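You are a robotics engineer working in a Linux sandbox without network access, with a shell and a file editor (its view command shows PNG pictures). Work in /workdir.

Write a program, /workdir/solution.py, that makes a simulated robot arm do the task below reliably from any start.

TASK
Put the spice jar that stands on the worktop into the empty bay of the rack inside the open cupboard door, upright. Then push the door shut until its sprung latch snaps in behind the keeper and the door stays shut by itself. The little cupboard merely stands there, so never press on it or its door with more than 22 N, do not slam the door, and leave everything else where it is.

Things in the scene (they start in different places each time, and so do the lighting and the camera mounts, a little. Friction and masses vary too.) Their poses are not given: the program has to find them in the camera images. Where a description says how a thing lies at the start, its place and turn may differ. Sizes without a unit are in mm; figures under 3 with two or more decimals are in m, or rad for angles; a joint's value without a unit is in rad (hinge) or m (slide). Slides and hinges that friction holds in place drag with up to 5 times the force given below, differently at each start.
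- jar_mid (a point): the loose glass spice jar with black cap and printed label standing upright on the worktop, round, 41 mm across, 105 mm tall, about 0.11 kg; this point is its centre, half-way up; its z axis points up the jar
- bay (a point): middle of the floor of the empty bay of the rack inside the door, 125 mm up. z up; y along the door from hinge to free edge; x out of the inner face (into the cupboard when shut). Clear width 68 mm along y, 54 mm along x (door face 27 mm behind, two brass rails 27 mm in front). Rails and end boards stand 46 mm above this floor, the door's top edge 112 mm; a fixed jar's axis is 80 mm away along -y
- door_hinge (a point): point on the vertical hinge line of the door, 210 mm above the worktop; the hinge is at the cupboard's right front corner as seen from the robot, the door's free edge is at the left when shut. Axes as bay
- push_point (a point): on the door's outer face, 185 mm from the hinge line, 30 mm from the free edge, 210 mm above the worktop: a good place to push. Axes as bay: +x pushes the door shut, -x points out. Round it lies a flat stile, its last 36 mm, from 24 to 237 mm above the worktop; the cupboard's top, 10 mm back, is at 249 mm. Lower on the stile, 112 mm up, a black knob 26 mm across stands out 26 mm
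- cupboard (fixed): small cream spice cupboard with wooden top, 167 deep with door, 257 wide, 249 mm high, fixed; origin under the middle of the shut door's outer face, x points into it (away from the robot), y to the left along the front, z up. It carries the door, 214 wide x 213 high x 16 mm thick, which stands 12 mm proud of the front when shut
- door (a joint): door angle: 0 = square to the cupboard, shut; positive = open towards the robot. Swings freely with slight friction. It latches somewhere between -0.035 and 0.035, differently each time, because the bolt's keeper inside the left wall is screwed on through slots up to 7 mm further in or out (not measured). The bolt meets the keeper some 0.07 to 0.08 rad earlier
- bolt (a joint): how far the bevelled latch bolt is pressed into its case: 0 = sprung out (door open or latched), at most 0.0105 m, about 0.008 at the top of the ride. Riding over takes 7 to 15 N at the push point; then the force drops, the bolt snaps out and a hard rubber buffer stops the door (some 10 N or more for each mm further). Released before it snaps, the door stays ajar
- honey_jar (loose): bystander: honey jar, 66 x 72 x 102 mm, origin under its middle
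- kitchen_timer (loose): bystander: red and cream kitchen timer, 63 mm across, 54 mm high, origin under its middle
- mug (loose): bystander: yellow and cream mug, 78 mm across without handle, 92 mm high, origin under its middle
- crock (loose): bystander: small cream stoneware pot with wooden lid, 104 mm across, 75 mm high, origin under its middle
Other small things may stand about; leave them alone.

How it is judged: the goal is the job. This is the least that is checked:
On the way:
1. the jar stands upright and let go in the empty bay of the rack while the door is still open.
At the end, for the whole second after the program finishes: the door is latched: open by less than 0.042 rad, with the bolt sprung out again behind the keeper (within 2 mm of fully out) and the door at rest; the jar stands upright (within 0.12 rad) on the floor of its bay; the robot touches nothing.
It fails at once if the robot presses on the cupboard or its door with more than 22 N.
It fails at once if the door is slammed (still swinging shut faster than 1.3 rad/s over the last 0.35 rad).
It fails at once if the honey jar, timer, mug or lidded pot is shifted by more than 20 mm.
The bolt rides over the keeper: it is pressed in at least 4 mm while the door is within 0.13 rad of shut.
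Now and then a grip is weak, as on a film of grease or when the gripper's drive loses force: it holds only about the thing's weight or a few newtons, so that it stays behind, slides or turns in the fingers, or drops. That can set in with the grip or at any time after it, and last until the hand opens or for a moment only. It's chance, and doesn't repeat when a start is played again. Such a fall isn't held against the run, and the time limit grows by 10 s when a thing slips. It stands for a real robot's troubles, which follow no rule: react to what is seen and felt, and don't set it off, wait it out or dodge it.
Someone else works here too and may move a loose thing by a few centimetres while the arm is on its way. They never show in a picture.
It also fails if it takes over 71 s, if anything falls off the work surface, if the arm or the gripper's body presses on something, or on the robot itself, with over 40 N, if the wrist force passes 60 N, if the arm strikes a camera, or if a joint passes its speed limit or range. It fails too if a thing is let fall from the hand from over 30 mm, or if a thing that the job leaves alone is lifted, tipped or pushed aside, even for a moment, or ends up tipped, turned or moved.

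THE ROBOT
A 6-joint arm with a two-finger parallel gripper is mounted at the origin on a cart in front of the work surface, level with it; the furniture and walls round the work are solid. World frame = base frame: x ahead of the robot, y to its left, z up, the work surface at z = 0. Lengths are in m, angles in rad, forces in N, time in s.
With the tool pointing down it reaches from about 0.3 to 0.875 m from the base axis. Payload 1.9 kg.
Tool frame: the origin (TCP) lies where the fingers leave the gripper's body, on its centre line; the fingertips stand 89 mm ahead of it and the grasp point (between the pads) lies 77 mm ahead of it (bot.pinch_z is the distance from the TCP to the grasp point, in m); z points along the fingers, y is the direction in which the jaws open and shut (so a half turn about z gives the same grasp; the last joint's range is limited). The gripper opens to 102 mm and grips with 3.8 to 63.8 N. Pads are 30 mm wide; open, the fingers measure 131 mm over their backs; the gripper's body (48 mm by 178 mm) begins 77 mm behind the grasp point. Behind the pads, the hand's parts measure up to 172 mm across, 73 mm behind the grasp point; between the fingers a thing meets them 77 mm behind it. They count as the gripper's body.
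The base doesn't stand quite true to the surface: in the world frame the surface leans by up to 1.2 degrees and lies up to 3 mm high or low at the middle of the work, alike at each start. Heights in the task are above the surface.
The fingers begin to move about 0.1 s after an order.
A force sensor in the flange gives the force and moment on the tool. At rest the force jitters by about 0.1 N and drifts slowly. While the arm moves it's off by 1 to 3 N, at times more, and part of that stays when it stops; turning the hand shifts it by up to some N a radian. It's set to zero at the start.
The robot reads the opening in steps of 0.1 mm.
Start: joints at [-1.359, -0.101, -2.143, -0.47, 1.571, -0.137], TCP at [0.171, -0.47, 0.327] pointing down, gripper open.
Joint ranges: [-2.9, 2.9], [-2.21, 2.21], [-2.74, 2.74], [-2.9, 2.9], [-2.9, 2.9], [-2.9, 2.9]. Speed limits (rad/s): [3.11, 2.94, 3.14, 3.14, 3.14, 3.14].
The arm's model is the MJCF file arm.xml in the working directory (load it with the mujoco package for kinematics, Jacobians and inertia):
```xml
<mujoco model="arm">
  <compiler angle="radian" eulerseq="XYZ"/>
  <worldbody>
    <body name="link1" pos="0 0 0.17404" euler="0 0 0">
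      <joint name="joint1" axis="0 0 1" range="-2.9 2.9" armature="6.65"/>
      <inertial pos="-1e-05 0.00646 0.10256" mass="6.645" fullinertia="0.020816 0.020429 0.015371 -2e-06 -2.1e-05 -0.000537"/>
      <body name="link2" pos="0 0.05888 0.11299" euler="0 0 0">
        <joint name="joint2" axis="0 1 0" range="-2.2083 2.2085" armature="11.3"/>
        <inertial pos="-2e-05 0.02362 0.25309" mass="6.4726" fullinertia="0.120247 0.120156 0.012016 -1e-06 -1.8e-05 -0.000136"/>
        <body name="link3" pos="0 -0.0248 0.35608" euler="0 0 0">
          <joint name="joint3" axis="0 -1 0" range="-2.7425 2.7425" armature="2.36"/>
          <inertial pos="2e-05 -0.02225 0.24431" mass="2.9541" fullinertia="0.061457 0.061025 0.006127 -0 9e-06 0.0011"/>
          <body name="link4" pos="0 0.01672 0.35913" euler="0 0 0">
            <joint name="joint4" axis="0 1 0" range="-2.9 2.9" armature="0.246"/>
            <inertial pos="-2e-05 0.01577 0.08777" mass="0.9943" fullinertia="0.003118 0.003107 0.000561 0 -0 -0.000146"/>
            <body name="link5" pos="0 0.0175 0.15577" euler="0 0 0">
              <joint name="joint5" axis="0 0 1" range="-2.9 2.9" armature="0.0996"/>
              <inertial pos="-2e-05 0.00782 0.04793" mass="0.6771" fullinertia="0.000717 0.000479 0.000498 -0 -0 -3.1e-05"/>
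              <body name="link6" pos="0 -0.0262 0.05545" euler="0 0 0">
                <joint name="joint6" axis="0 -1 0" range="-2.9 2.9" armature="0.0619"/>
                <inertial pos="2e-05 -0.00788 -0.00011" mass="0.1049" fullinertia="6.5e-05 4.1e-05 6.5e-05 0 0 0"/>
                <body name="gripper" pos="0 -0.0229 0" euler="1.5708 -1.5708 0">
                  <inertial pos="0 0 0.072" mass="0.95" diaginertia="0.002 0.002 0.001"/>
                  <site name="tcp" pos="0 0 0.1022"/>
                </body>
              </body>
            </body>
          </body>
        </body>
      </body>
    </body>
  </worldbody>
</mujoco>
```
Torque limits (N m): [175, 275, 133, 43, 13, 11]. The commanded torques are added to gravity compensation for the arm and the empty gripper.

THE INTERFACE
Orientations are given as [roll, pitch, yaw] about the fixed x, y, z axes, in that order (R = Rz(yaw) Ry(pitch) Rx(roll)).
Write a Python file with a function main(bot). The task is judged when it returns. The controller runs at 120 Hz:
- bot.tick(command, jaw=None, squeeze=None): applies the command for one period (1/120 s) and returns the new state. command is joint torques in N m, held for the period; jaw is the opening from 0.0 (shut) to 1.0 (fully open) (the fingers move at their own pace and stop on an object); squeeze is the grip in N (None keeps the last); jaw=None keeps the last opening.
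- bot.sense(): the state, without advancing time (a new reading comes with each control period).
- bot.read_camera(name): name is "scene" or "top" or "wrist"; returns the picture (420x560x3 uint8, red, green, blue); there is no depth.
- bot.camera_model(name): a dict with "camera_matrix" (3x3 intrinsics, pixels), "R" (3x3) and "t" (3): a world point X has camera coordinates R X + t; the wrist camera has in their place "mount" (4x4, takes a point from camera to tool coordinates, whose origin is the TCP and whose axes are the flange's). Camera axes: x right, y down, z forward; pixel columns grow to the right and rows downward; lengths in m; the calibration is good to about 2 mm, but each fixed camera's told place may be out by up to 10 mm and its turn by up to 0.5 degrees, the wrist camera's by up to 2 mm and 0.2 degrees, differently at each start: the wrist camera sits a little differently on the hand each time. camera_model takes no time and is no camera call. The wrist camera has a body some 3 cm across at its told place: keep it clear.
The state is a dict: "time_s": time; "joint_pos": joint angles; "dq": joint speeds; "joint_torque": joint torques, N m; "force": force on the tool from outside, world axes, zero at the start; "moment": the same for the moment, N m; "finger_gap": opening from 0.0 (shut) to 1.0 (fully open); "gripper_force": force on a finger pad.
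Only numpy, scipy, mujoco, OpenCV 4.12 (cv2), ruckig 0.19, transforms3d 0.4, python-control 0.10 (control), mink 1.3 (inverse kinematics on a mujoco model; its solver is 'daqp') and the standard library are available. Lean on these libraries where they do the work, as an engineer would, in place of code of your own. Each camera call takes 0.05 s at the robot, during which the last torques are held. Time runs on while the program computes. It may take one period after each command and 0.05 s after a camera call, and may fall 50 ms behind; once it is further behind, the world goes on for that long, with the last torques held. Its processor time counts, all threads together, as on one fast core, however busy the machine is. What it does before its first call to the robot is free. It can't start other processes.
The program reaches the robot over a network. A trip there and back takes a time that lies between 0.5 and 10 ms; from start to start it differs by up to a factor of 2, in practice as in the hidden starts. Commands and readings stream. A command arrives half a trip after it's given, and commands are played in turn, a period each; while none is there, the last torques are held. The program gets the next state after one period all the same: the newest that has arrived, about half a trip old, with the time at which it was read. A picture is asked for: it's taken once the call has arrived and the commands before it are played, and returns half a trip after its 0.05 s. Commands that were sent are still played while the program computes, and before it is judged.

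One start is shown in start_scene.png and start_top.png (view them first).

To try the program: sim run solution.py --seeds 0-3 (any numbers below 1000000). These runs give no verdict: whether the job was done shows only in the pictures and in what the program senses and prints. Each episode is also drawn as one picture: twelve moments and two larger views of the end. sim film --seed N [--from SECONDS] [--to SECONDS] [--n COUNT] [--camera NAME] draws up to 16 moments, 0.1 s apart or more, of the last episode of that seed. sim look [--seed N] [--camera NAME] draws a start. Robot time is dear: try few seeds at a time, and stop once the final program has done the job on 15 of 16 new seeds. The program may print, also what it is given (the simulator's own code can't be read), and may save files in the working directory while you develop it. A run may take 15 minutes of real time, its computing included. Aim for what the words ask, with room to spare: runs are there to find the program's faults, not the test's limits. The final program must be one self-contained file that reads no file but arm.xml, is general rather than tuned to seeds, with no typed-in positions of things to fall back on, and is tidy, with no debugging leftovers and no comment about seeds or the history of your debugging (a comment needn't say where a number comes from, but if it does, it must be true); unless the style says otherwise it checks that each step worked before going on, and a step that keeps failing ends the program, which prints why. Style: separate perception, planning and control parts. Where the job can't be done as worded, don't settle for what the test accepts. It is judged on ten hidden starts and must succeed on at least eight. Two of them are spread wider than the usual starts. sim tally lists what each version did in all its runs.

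View /workdir/start_scene.png

View /workdir/start_top.png

```bash
cd /workdir; ls -la; cat arm.xml; sim --help; nproc; python -V
```

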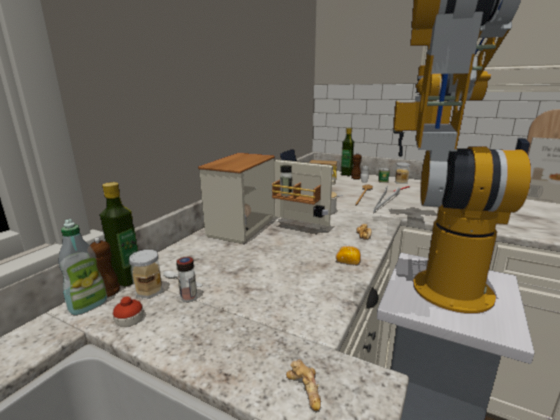

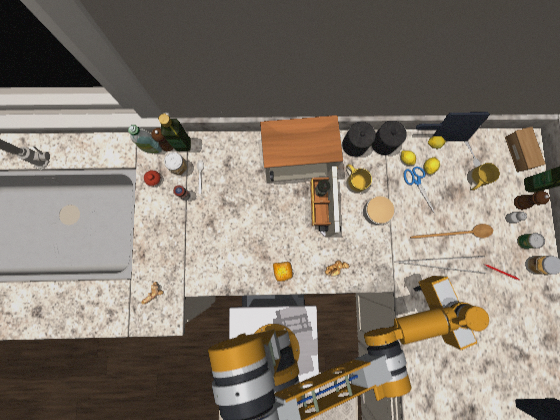

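```text
total 732
drwxr-xr-x  3 agent agent   4096 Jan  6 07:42 .
drwxr-xr-x 23 root  root    4096 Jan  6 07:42 ..
-rw-r--r--  1 agent agent   2091 Jan  1  1970 arm.xml
drwxr-xr-x  2 agent agent   4096 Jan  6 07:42 pics
-rw-r--r--  1 agent agent 316845 Jan  1  1970 start_scene.png
-rw-r--r--  1 agent agent 410794 Jan  1  1970 start_top.png
<mujoco model="arm">
  <compiler angle="radian" eulerseq="XYZ"/>
  <worldbody>
    <body name="link1" pos="0 0 0.17404" euler="0 0 0">
      <joint name="joint1" axis="0 0 1" range="-2.9 2.9" armature="6.65"/>
      <inertial pos="-1e-05 0.00646 0.10256" mass="6.645" fullinertia="0.020816 0.020429 0.015371 -2e-06 -2.1e-05 -0.000537"/>
      <body name="link2" pos="0 0.05888 0.11299" euler="0 0 0">
        <joint name="joint2" axis="0 1 0" range="-2.2083 2.2085" armature="11.3"/>
        <inertial pos="-2e-05 0.02362 0.25309" mass="6.4726" fullinertia="0.120247 0.120156 0.012016 -1e-06 -1.8e-05 -0.000136"/>
        <body name="link3" pos="0 -0.0248 0.35608" euler="0 0 0">
          <joint name="joint3" axis="0 -1 0" range="-2.7425 2.7425" armature="2.36"/>
          <inertial pos="2e-05 -0.02225 0.24431" mass="2.9541" fullinertia="0.061457 0.061025 0.006127 -0 9e-06 0.0011"/>
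          <body name="link4" pos="0 0.01672 0.35913" euler="0 0 0">
            <joint name="joint4" axis="0 1 0" range="-2.9 2.9" armature="0.246"/>
            <inertial pos="-2e-05 0.01577 0.08777" mass="0.9943" fullinertia="0.003118 0.003107 0.000561 0 -0 -0.000146"/>
            <body name="link5" pos="0 0.0175 0.15577" euler="0 0 0">
              <joint name="joint5" axis="0 0 1" range="-2.9 2.9" armature="0.0996"/>
              <inertial pos="-2e-05 0.00782 0.04793" mass="0.6771" fullinertia="0.000717 0.000479 0.000498 -0 -0 -3.1e-05"/>
              <body name="link6" pos="0 -0.0262 0.05545" euler="0 0 0">
                <joint name="joint6" axis="0 -1 0" range="-2.9 2.9" armature="0.0619"/>
                <inertial pos="2e-05 -0.00788 -0.00011" mass="0.1049" fullinertia="6.5e-05 4.1e-05 6.5e-05 0 0 0"/>
                <body name="gripper" pos="0 -0.0229 0" euler="1.5708 -1.5708 0">
                  <inertial pos="0 0 0.072" mass="0.95" diaginertia="0.002 0.002 0.001"/>
                  <site name="tcp" pos="0 0 0.1022"/>
                </body>
              </body>
            </body>
          </body>
        </body>
      </body>
    </body>
  </worldbody>
</mujoco>usage: sim [-h] {run,look,film,tally} ...

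positional arguments:
  {run,look,film,tally}

options:
  -h, --help            show this help message and exit
4
Python 3.13.15
```

```bash
cd /workdir; for c in run look film tally; do sim $c --help; done; for s in 0 1 2 3 4 5; do sim look --seed $s; done; ls pics
```

```text
usage: sim run [-h] [--seeds SEEDS] [--film] program

positional arguments:
  program

options:
  -h, --help     show this help message and exit
  --seeds SEEDS
  --film
usage: sim look [-h] [--seed SEED] [--camera CAMERA]

options:
  -h, --help       show this help message and exit
  --seed SEED
  --camera CAMERA
usage: sim film [-h] [--seed SEED] [--from START] [--to STOP] [--n N]
                [--camera CAMERA]

options:
  -h, --help       show this help message and exit
  --seed SEED
  --from START
  --to STOP
  --n N
  --camera CAMERA
usage: sim tally [-h] [program]

positional arguments:
  program

options:
  -h, --help  show this help message and exit
picture: /workdir/pics/look_1.png
picture: /workdir/pics/look_2.png
picture: /workdir/pics/look_3.png
picture: /workdir/pics/look_4.png
picture: /workdir/pics/look_5.png
picture: /workdir/pics/look_6.png
look_1.png
look_2.png
look_3.png
look_4.png
look_5.png
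look_6.png
```

```bash
cd /workdir; python -c "
import cv2
for i in range(1,7): print(cv2.imread(f'pics/look_{i}.png').shape)
"
```

View /workdir/pics/look_1.png

```text
(420, 560, 3)
(420, 560, 3)
(420, 560, 3)
(420, 560, 3)
(420, 560, 3)
(420, 560, 3)
```

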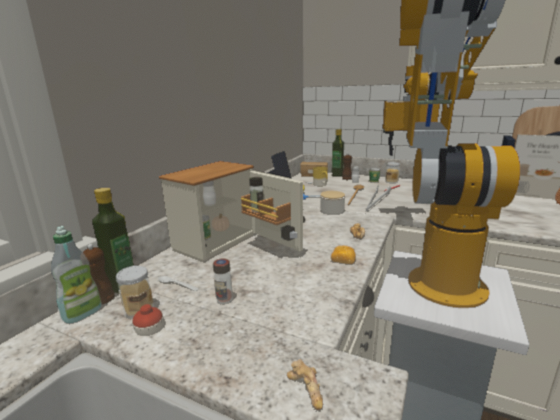

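```bash
cd /workdir; mkdir -p looks; for s in $(seq 0 23); do for c in top scene; do f=$(sim look --seed $s --camera $c | awk '{print $2}'); mv $f looks/${c}_$s.png; done; done; f=$(sim look --seed 0 --camera wrist| awk '{print $2}'); mv $f looks/wrist_0.png
python -c "
import cv2,numpy as np
for k in range(2):
  ims=[cv2.resize(cv2.imread(f'looks/top_{i}.png')[90:320,110:440],None,fx=1.6,fy=1.6,interpolation=cv2.INTER_CUBIC) for i in range(12*k,12*k+12)]
  cv2.imwrite(f'm{k}.png',np.vstack([np.hstack(ims[i*3:i*3+3]) for i in range(4)]))
ims=[cv2.resize(cv2.imread(f'looks/scene_{i}.png')[120:350,60:390],None,fx=1.6,fy=1.6,interpolation=cv2.INTER_CUBIC) for i in range(12)]
cv2.imwrite(f'm2.png',np.vstack([np.hstack(ims[i*3:i*3+3]) for i in range(4)]))
"
```

View /workdir/m0.png

View /workdir/m1.png

View /workdir/m2.png

View /workdir/looks/wrist_0.png

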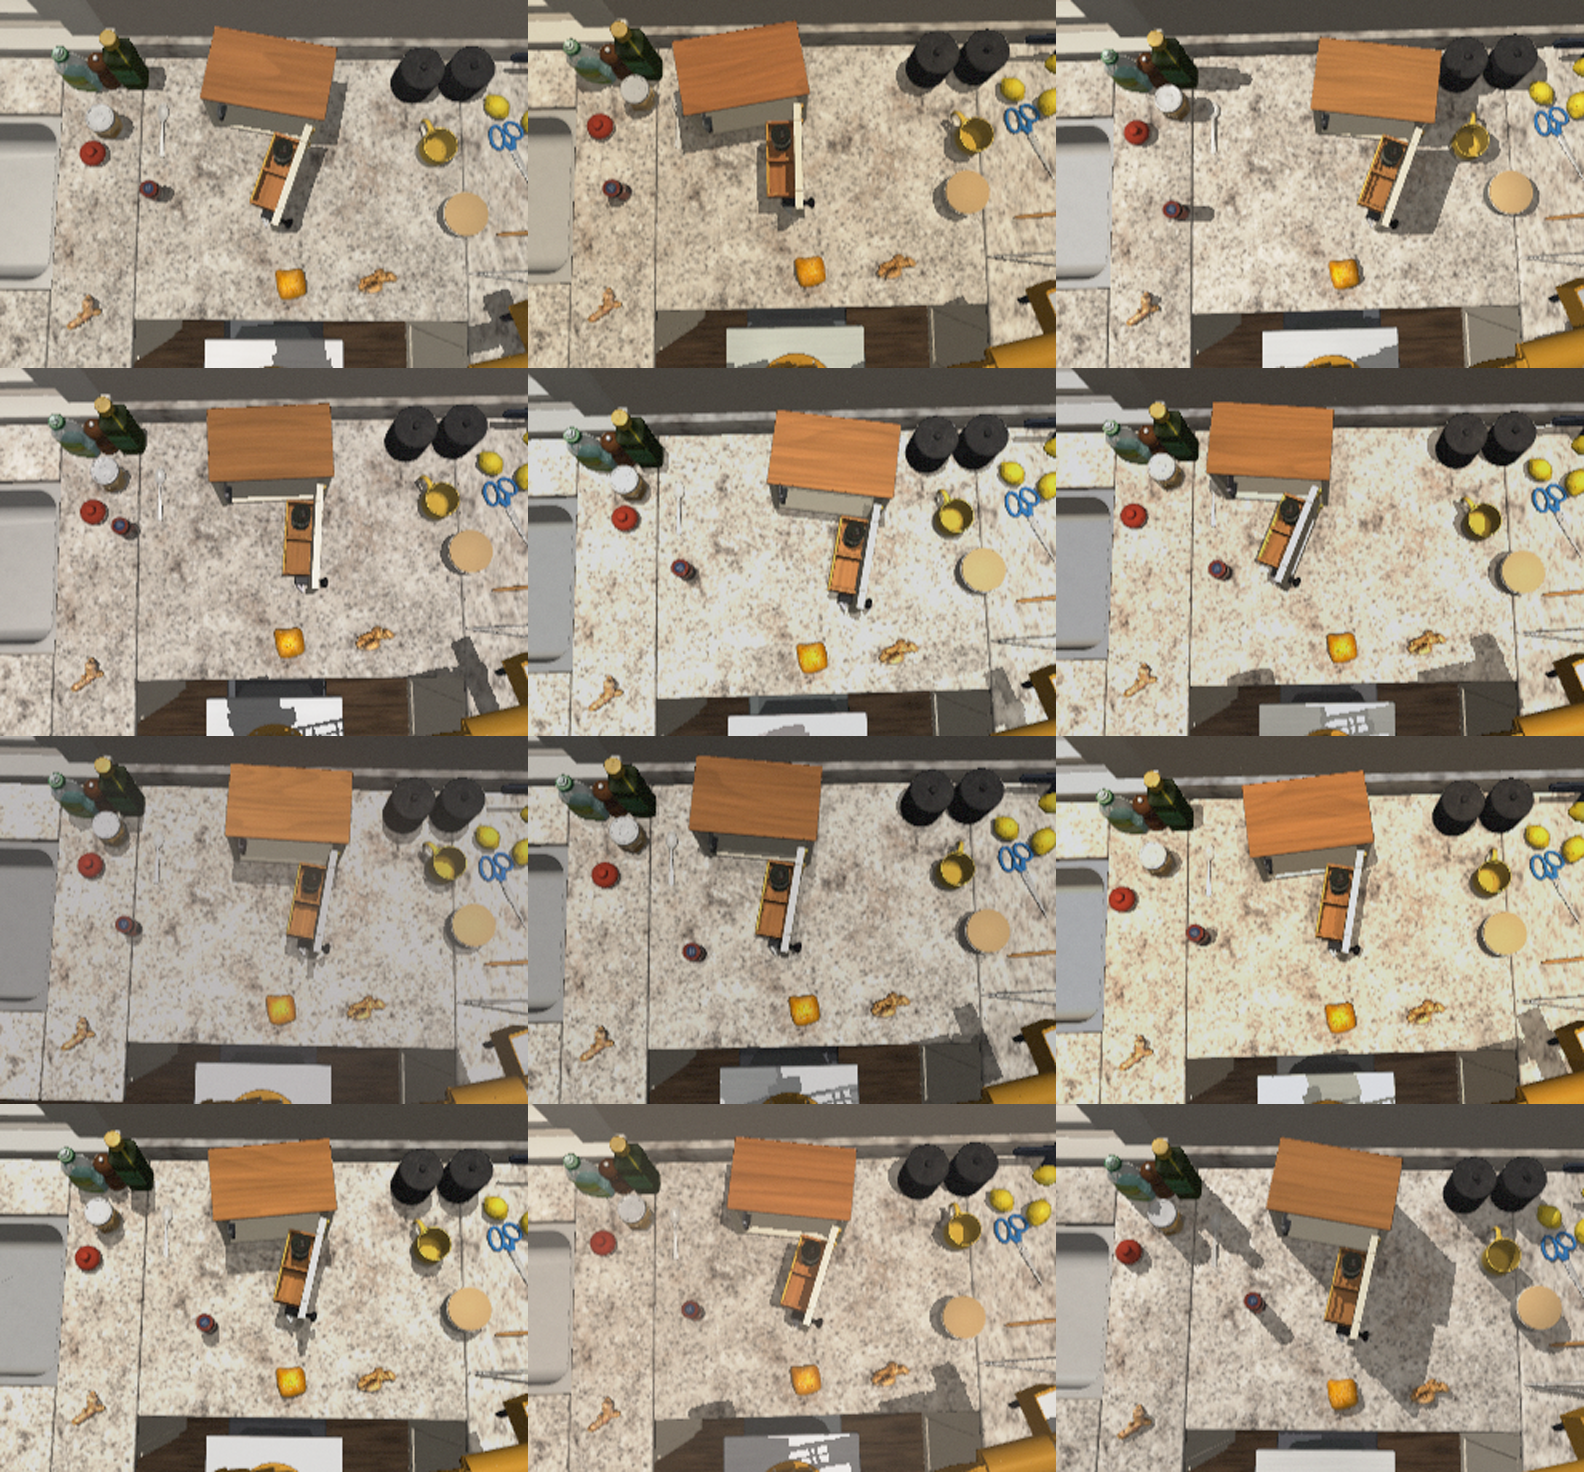

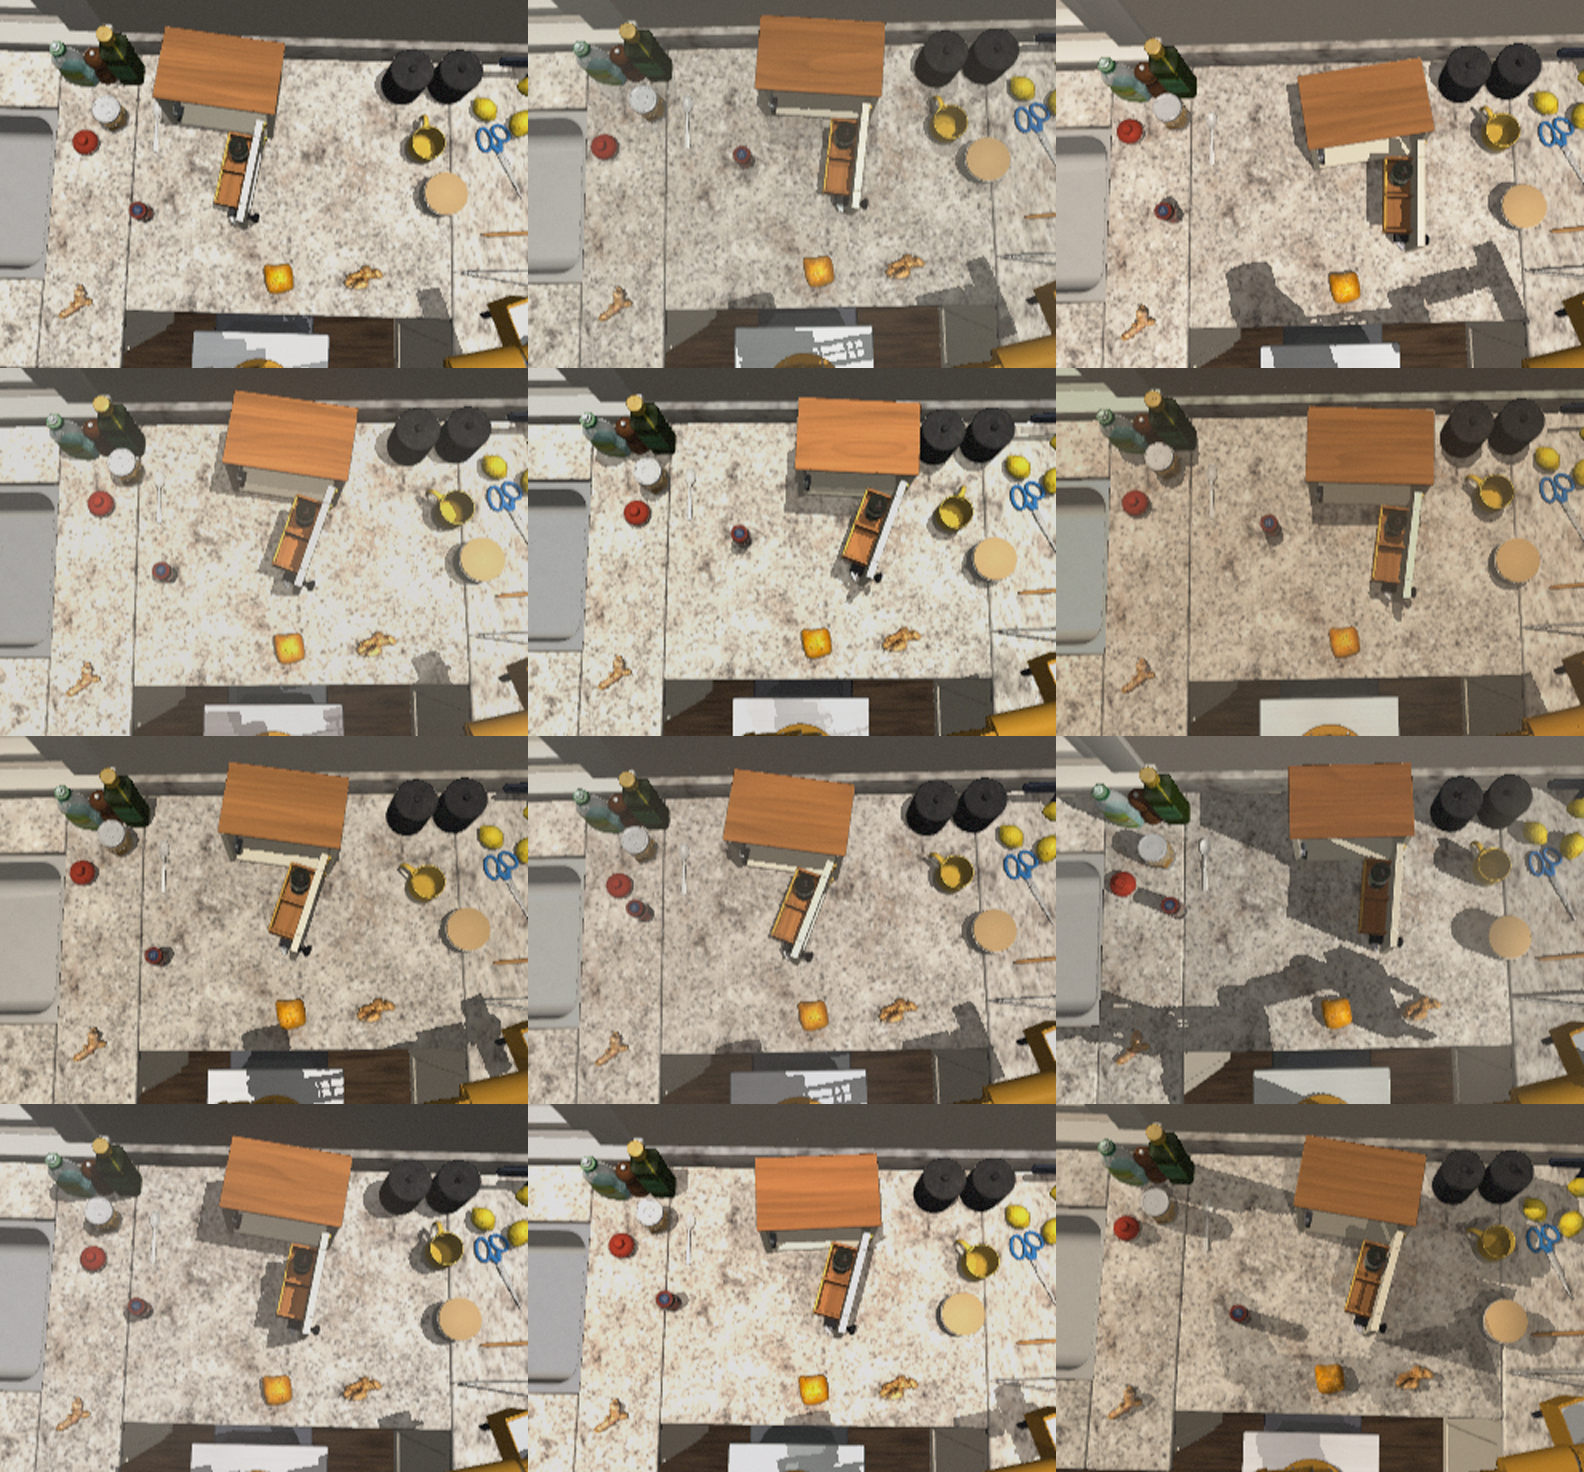

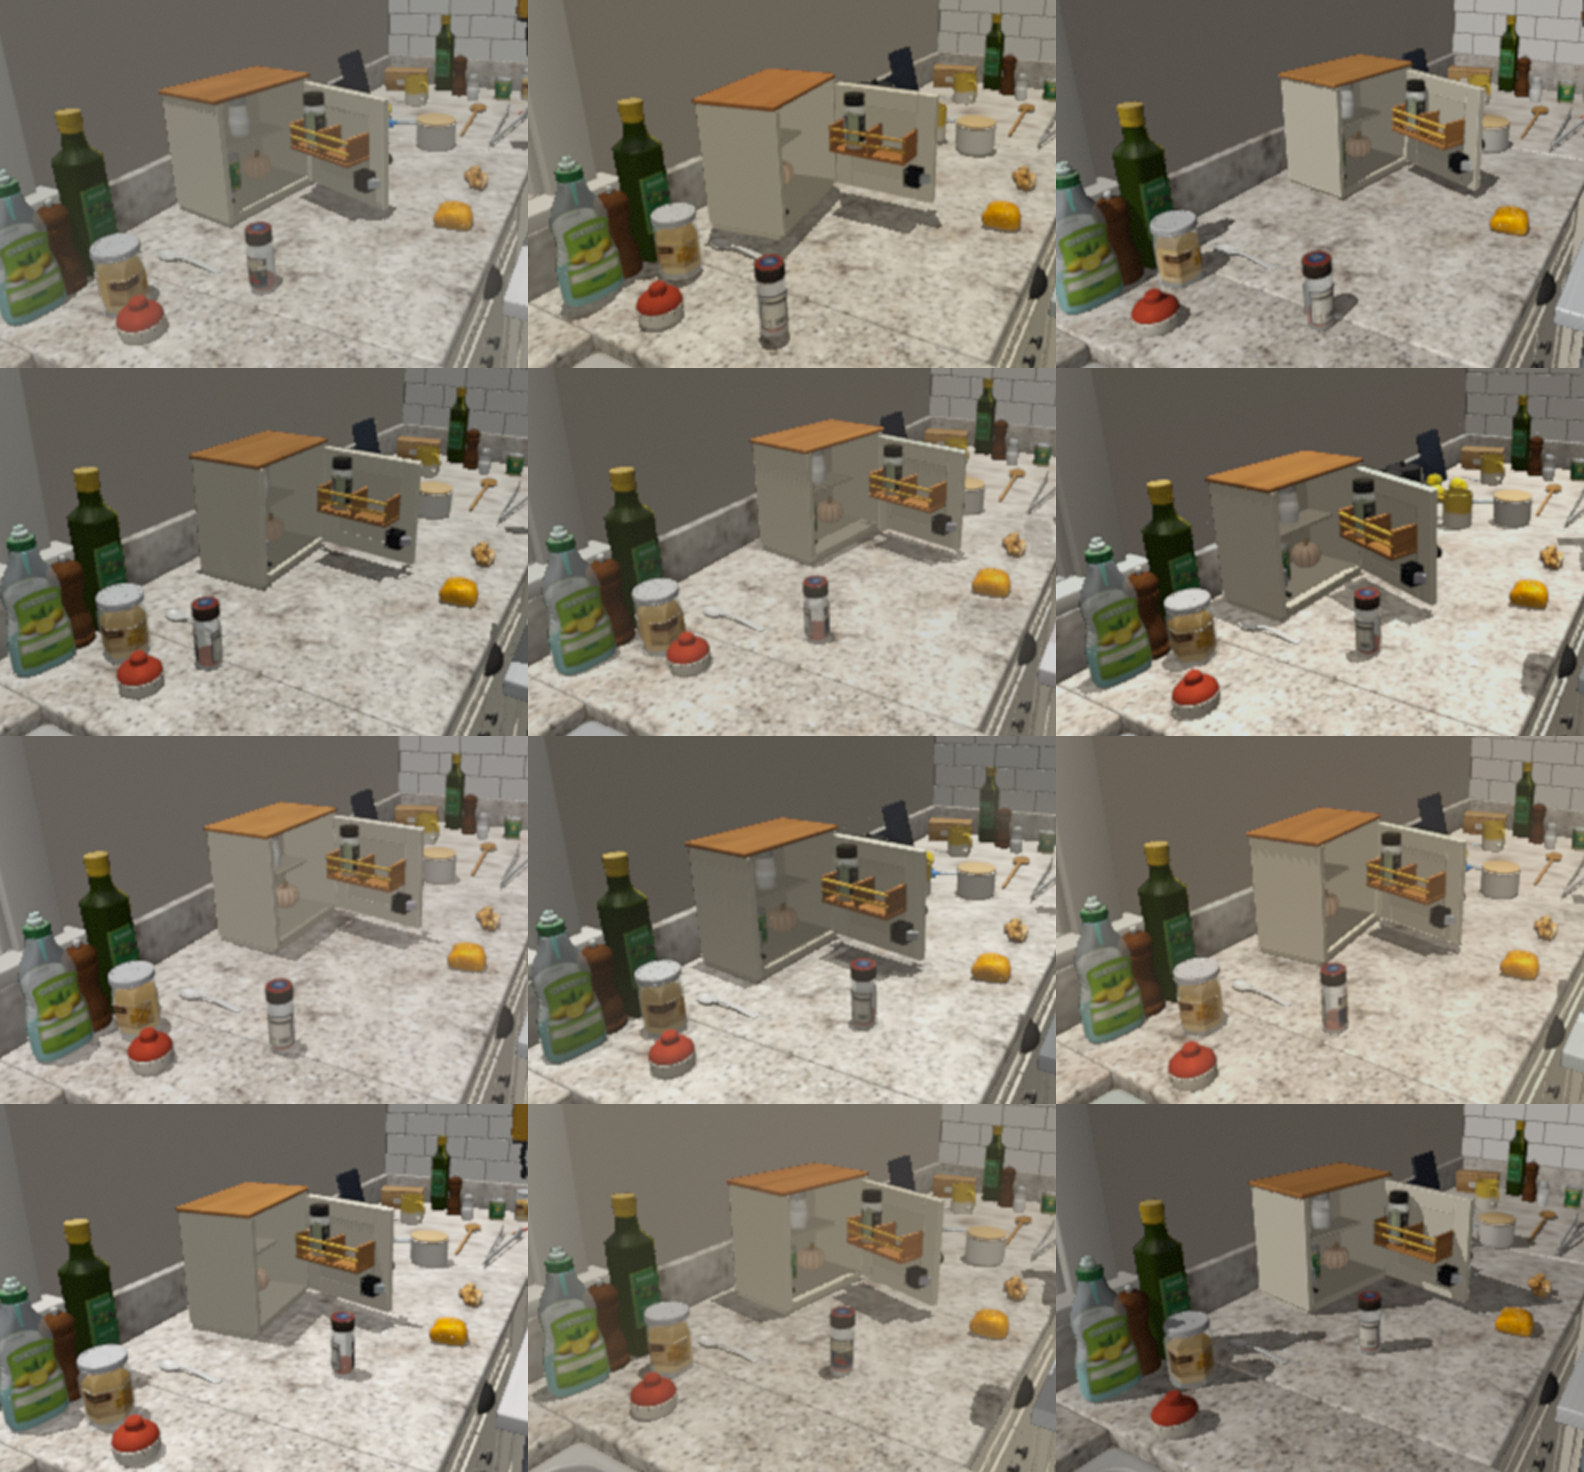

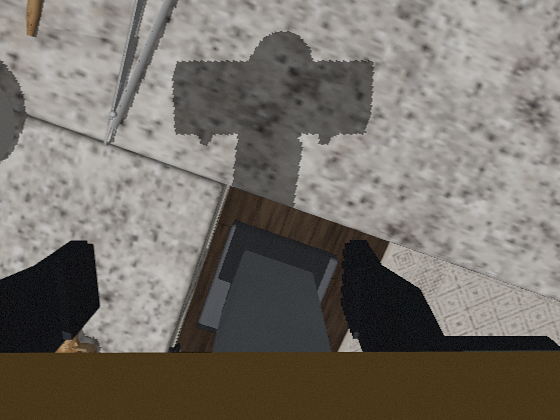

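```bash
cd /workdir; mkdir -p data; cat > probe0.py <<'E'
import numpy as np, pickle
def main(bot):
    np.set_printoptions(precision=4,suppress=True)
    d={}
    for c in ['scene','top','wrist']:
        d[c]=bot.camera_model(c); print(c,d[c])
    print(bot.sense(), bot.pinch_z, [a for a in dir(bot) if not a.startswith('_')])
    for i in range(5): s=bot.tick(np.zeros(6)); print(s['time_s'],s['joint_pos'],s['force'])
    pickle.dump(d,open('data/cam0.pkl','wb'))
E
sim run probe0.py --seeds 0; ls data pics
```

```text
seed 0: ran (1.34 s)
  peaks (forces smoothed over 0.04 s; joint_speed as a share of its limit): {'wrist_N': 0.03, 'joint_speed': 0.0}
  printed:
    scene {'camera_matrix': array([[337.9147,   0.    , 278.559 ],
           [  0.    , 337.9147, 207.6051],
           [  0.    ,   0.    ,   1.    ]]), 'R': array([[-0.9014, -0.4318, -0.031 ],
           [-0.1227,  0.3235, -0.9382],
           [ 0.4152, -0.842 , -0.3446]]), 't': array([0.4176, 0.1972, 0.8596])}
    top {'camera_matrix': array([[380.5795,   0.    , 281.5027],
           [  0.    , 380.5795, 200.0934],
           [  0.    ,   0.    ,   1.    ]]), 'R': array([[-0.0002, -1.    , -0.008 ],
           [-0.9882,  0.0014, -0.1531],
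           [ 0.1531,  0.0078, -0.9882]]), 't': array([-0.0002,  0.5282,  1.378 ])}
    wrist {'camera_matrix': array([[434.9332,   0.    , 276.1137],
           [  0.    , 434.9332, 208.4164],
           [  0.    ,   0.    ,   1.    ]]), 'mount': array([[ 0.0001, -0.9704, -0.2415,  0.0692],
           [ 1.    ,  0.0002, -0.0008,  0.0245],
           [ 0.0008, -0.2415,  0.9704, -0.0834],
           [ 0.    ,  0.    ,  0.    ,  1.    ]])}
    {'time_s': 0.0, 'joint_pos': array([-1.359 , -0.1009, -2.1434, -0.4698,  1.5708, -0.1371]), 'dq': array([ 0.0005, -0.0003, -0.0011, -0.0005, -0.0009, -0.    ]), 'joint_torque': array([ -0.1433, -15.3927,  19.3486,  -4.5237,  -0.0101,   0.0071]), 'force': array([0., 0., 0.]), 'moment': array([-0.    , -0.0005,  0.0003]), 'gripper_force': 0.0, 'finger_gap': 0.9997449980384465} 0.0772 ['PlanningError', 'camera_model', 'pinch_z', 'read_camera', 'sense', 'tick']
    0.0083 [-1.359  -0.1009 -2.1434 -0.4698  1.5708 -0.137 ] [-0.2189 -0.0557  0.0458]
    0.0167 [-1.359  -0.1009 -2.1434 -0.4697  1.5708 -0.137 ] [0.1259 0.0038 0.0418]
    0.025 [-1.359  -0.1009 -2.1434 -0.4698  1.5708 -0.137 ] [ 0.0538 -0.0708  0.0372]
    0.0333 [-1.359  -0.1009 -2.1434 -0.4698  1.5708 -0.137 ] [ 0.2395  0.054  -0.029 ]
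    0.0417 [-1.359  -0.1009 -2.1434 -0.4698  1.5708 -0.137 ] [ 0.2251 -0.2112  0.0334]
seed 0 drawn, picture: /workdir/pics/film_1_0.png
1 run
data:
cam0.pkl

pics:
film_1_0.png
look_1.png
look_2.png
look_3.png
look_4.png
look_5.png
look_6.png
```

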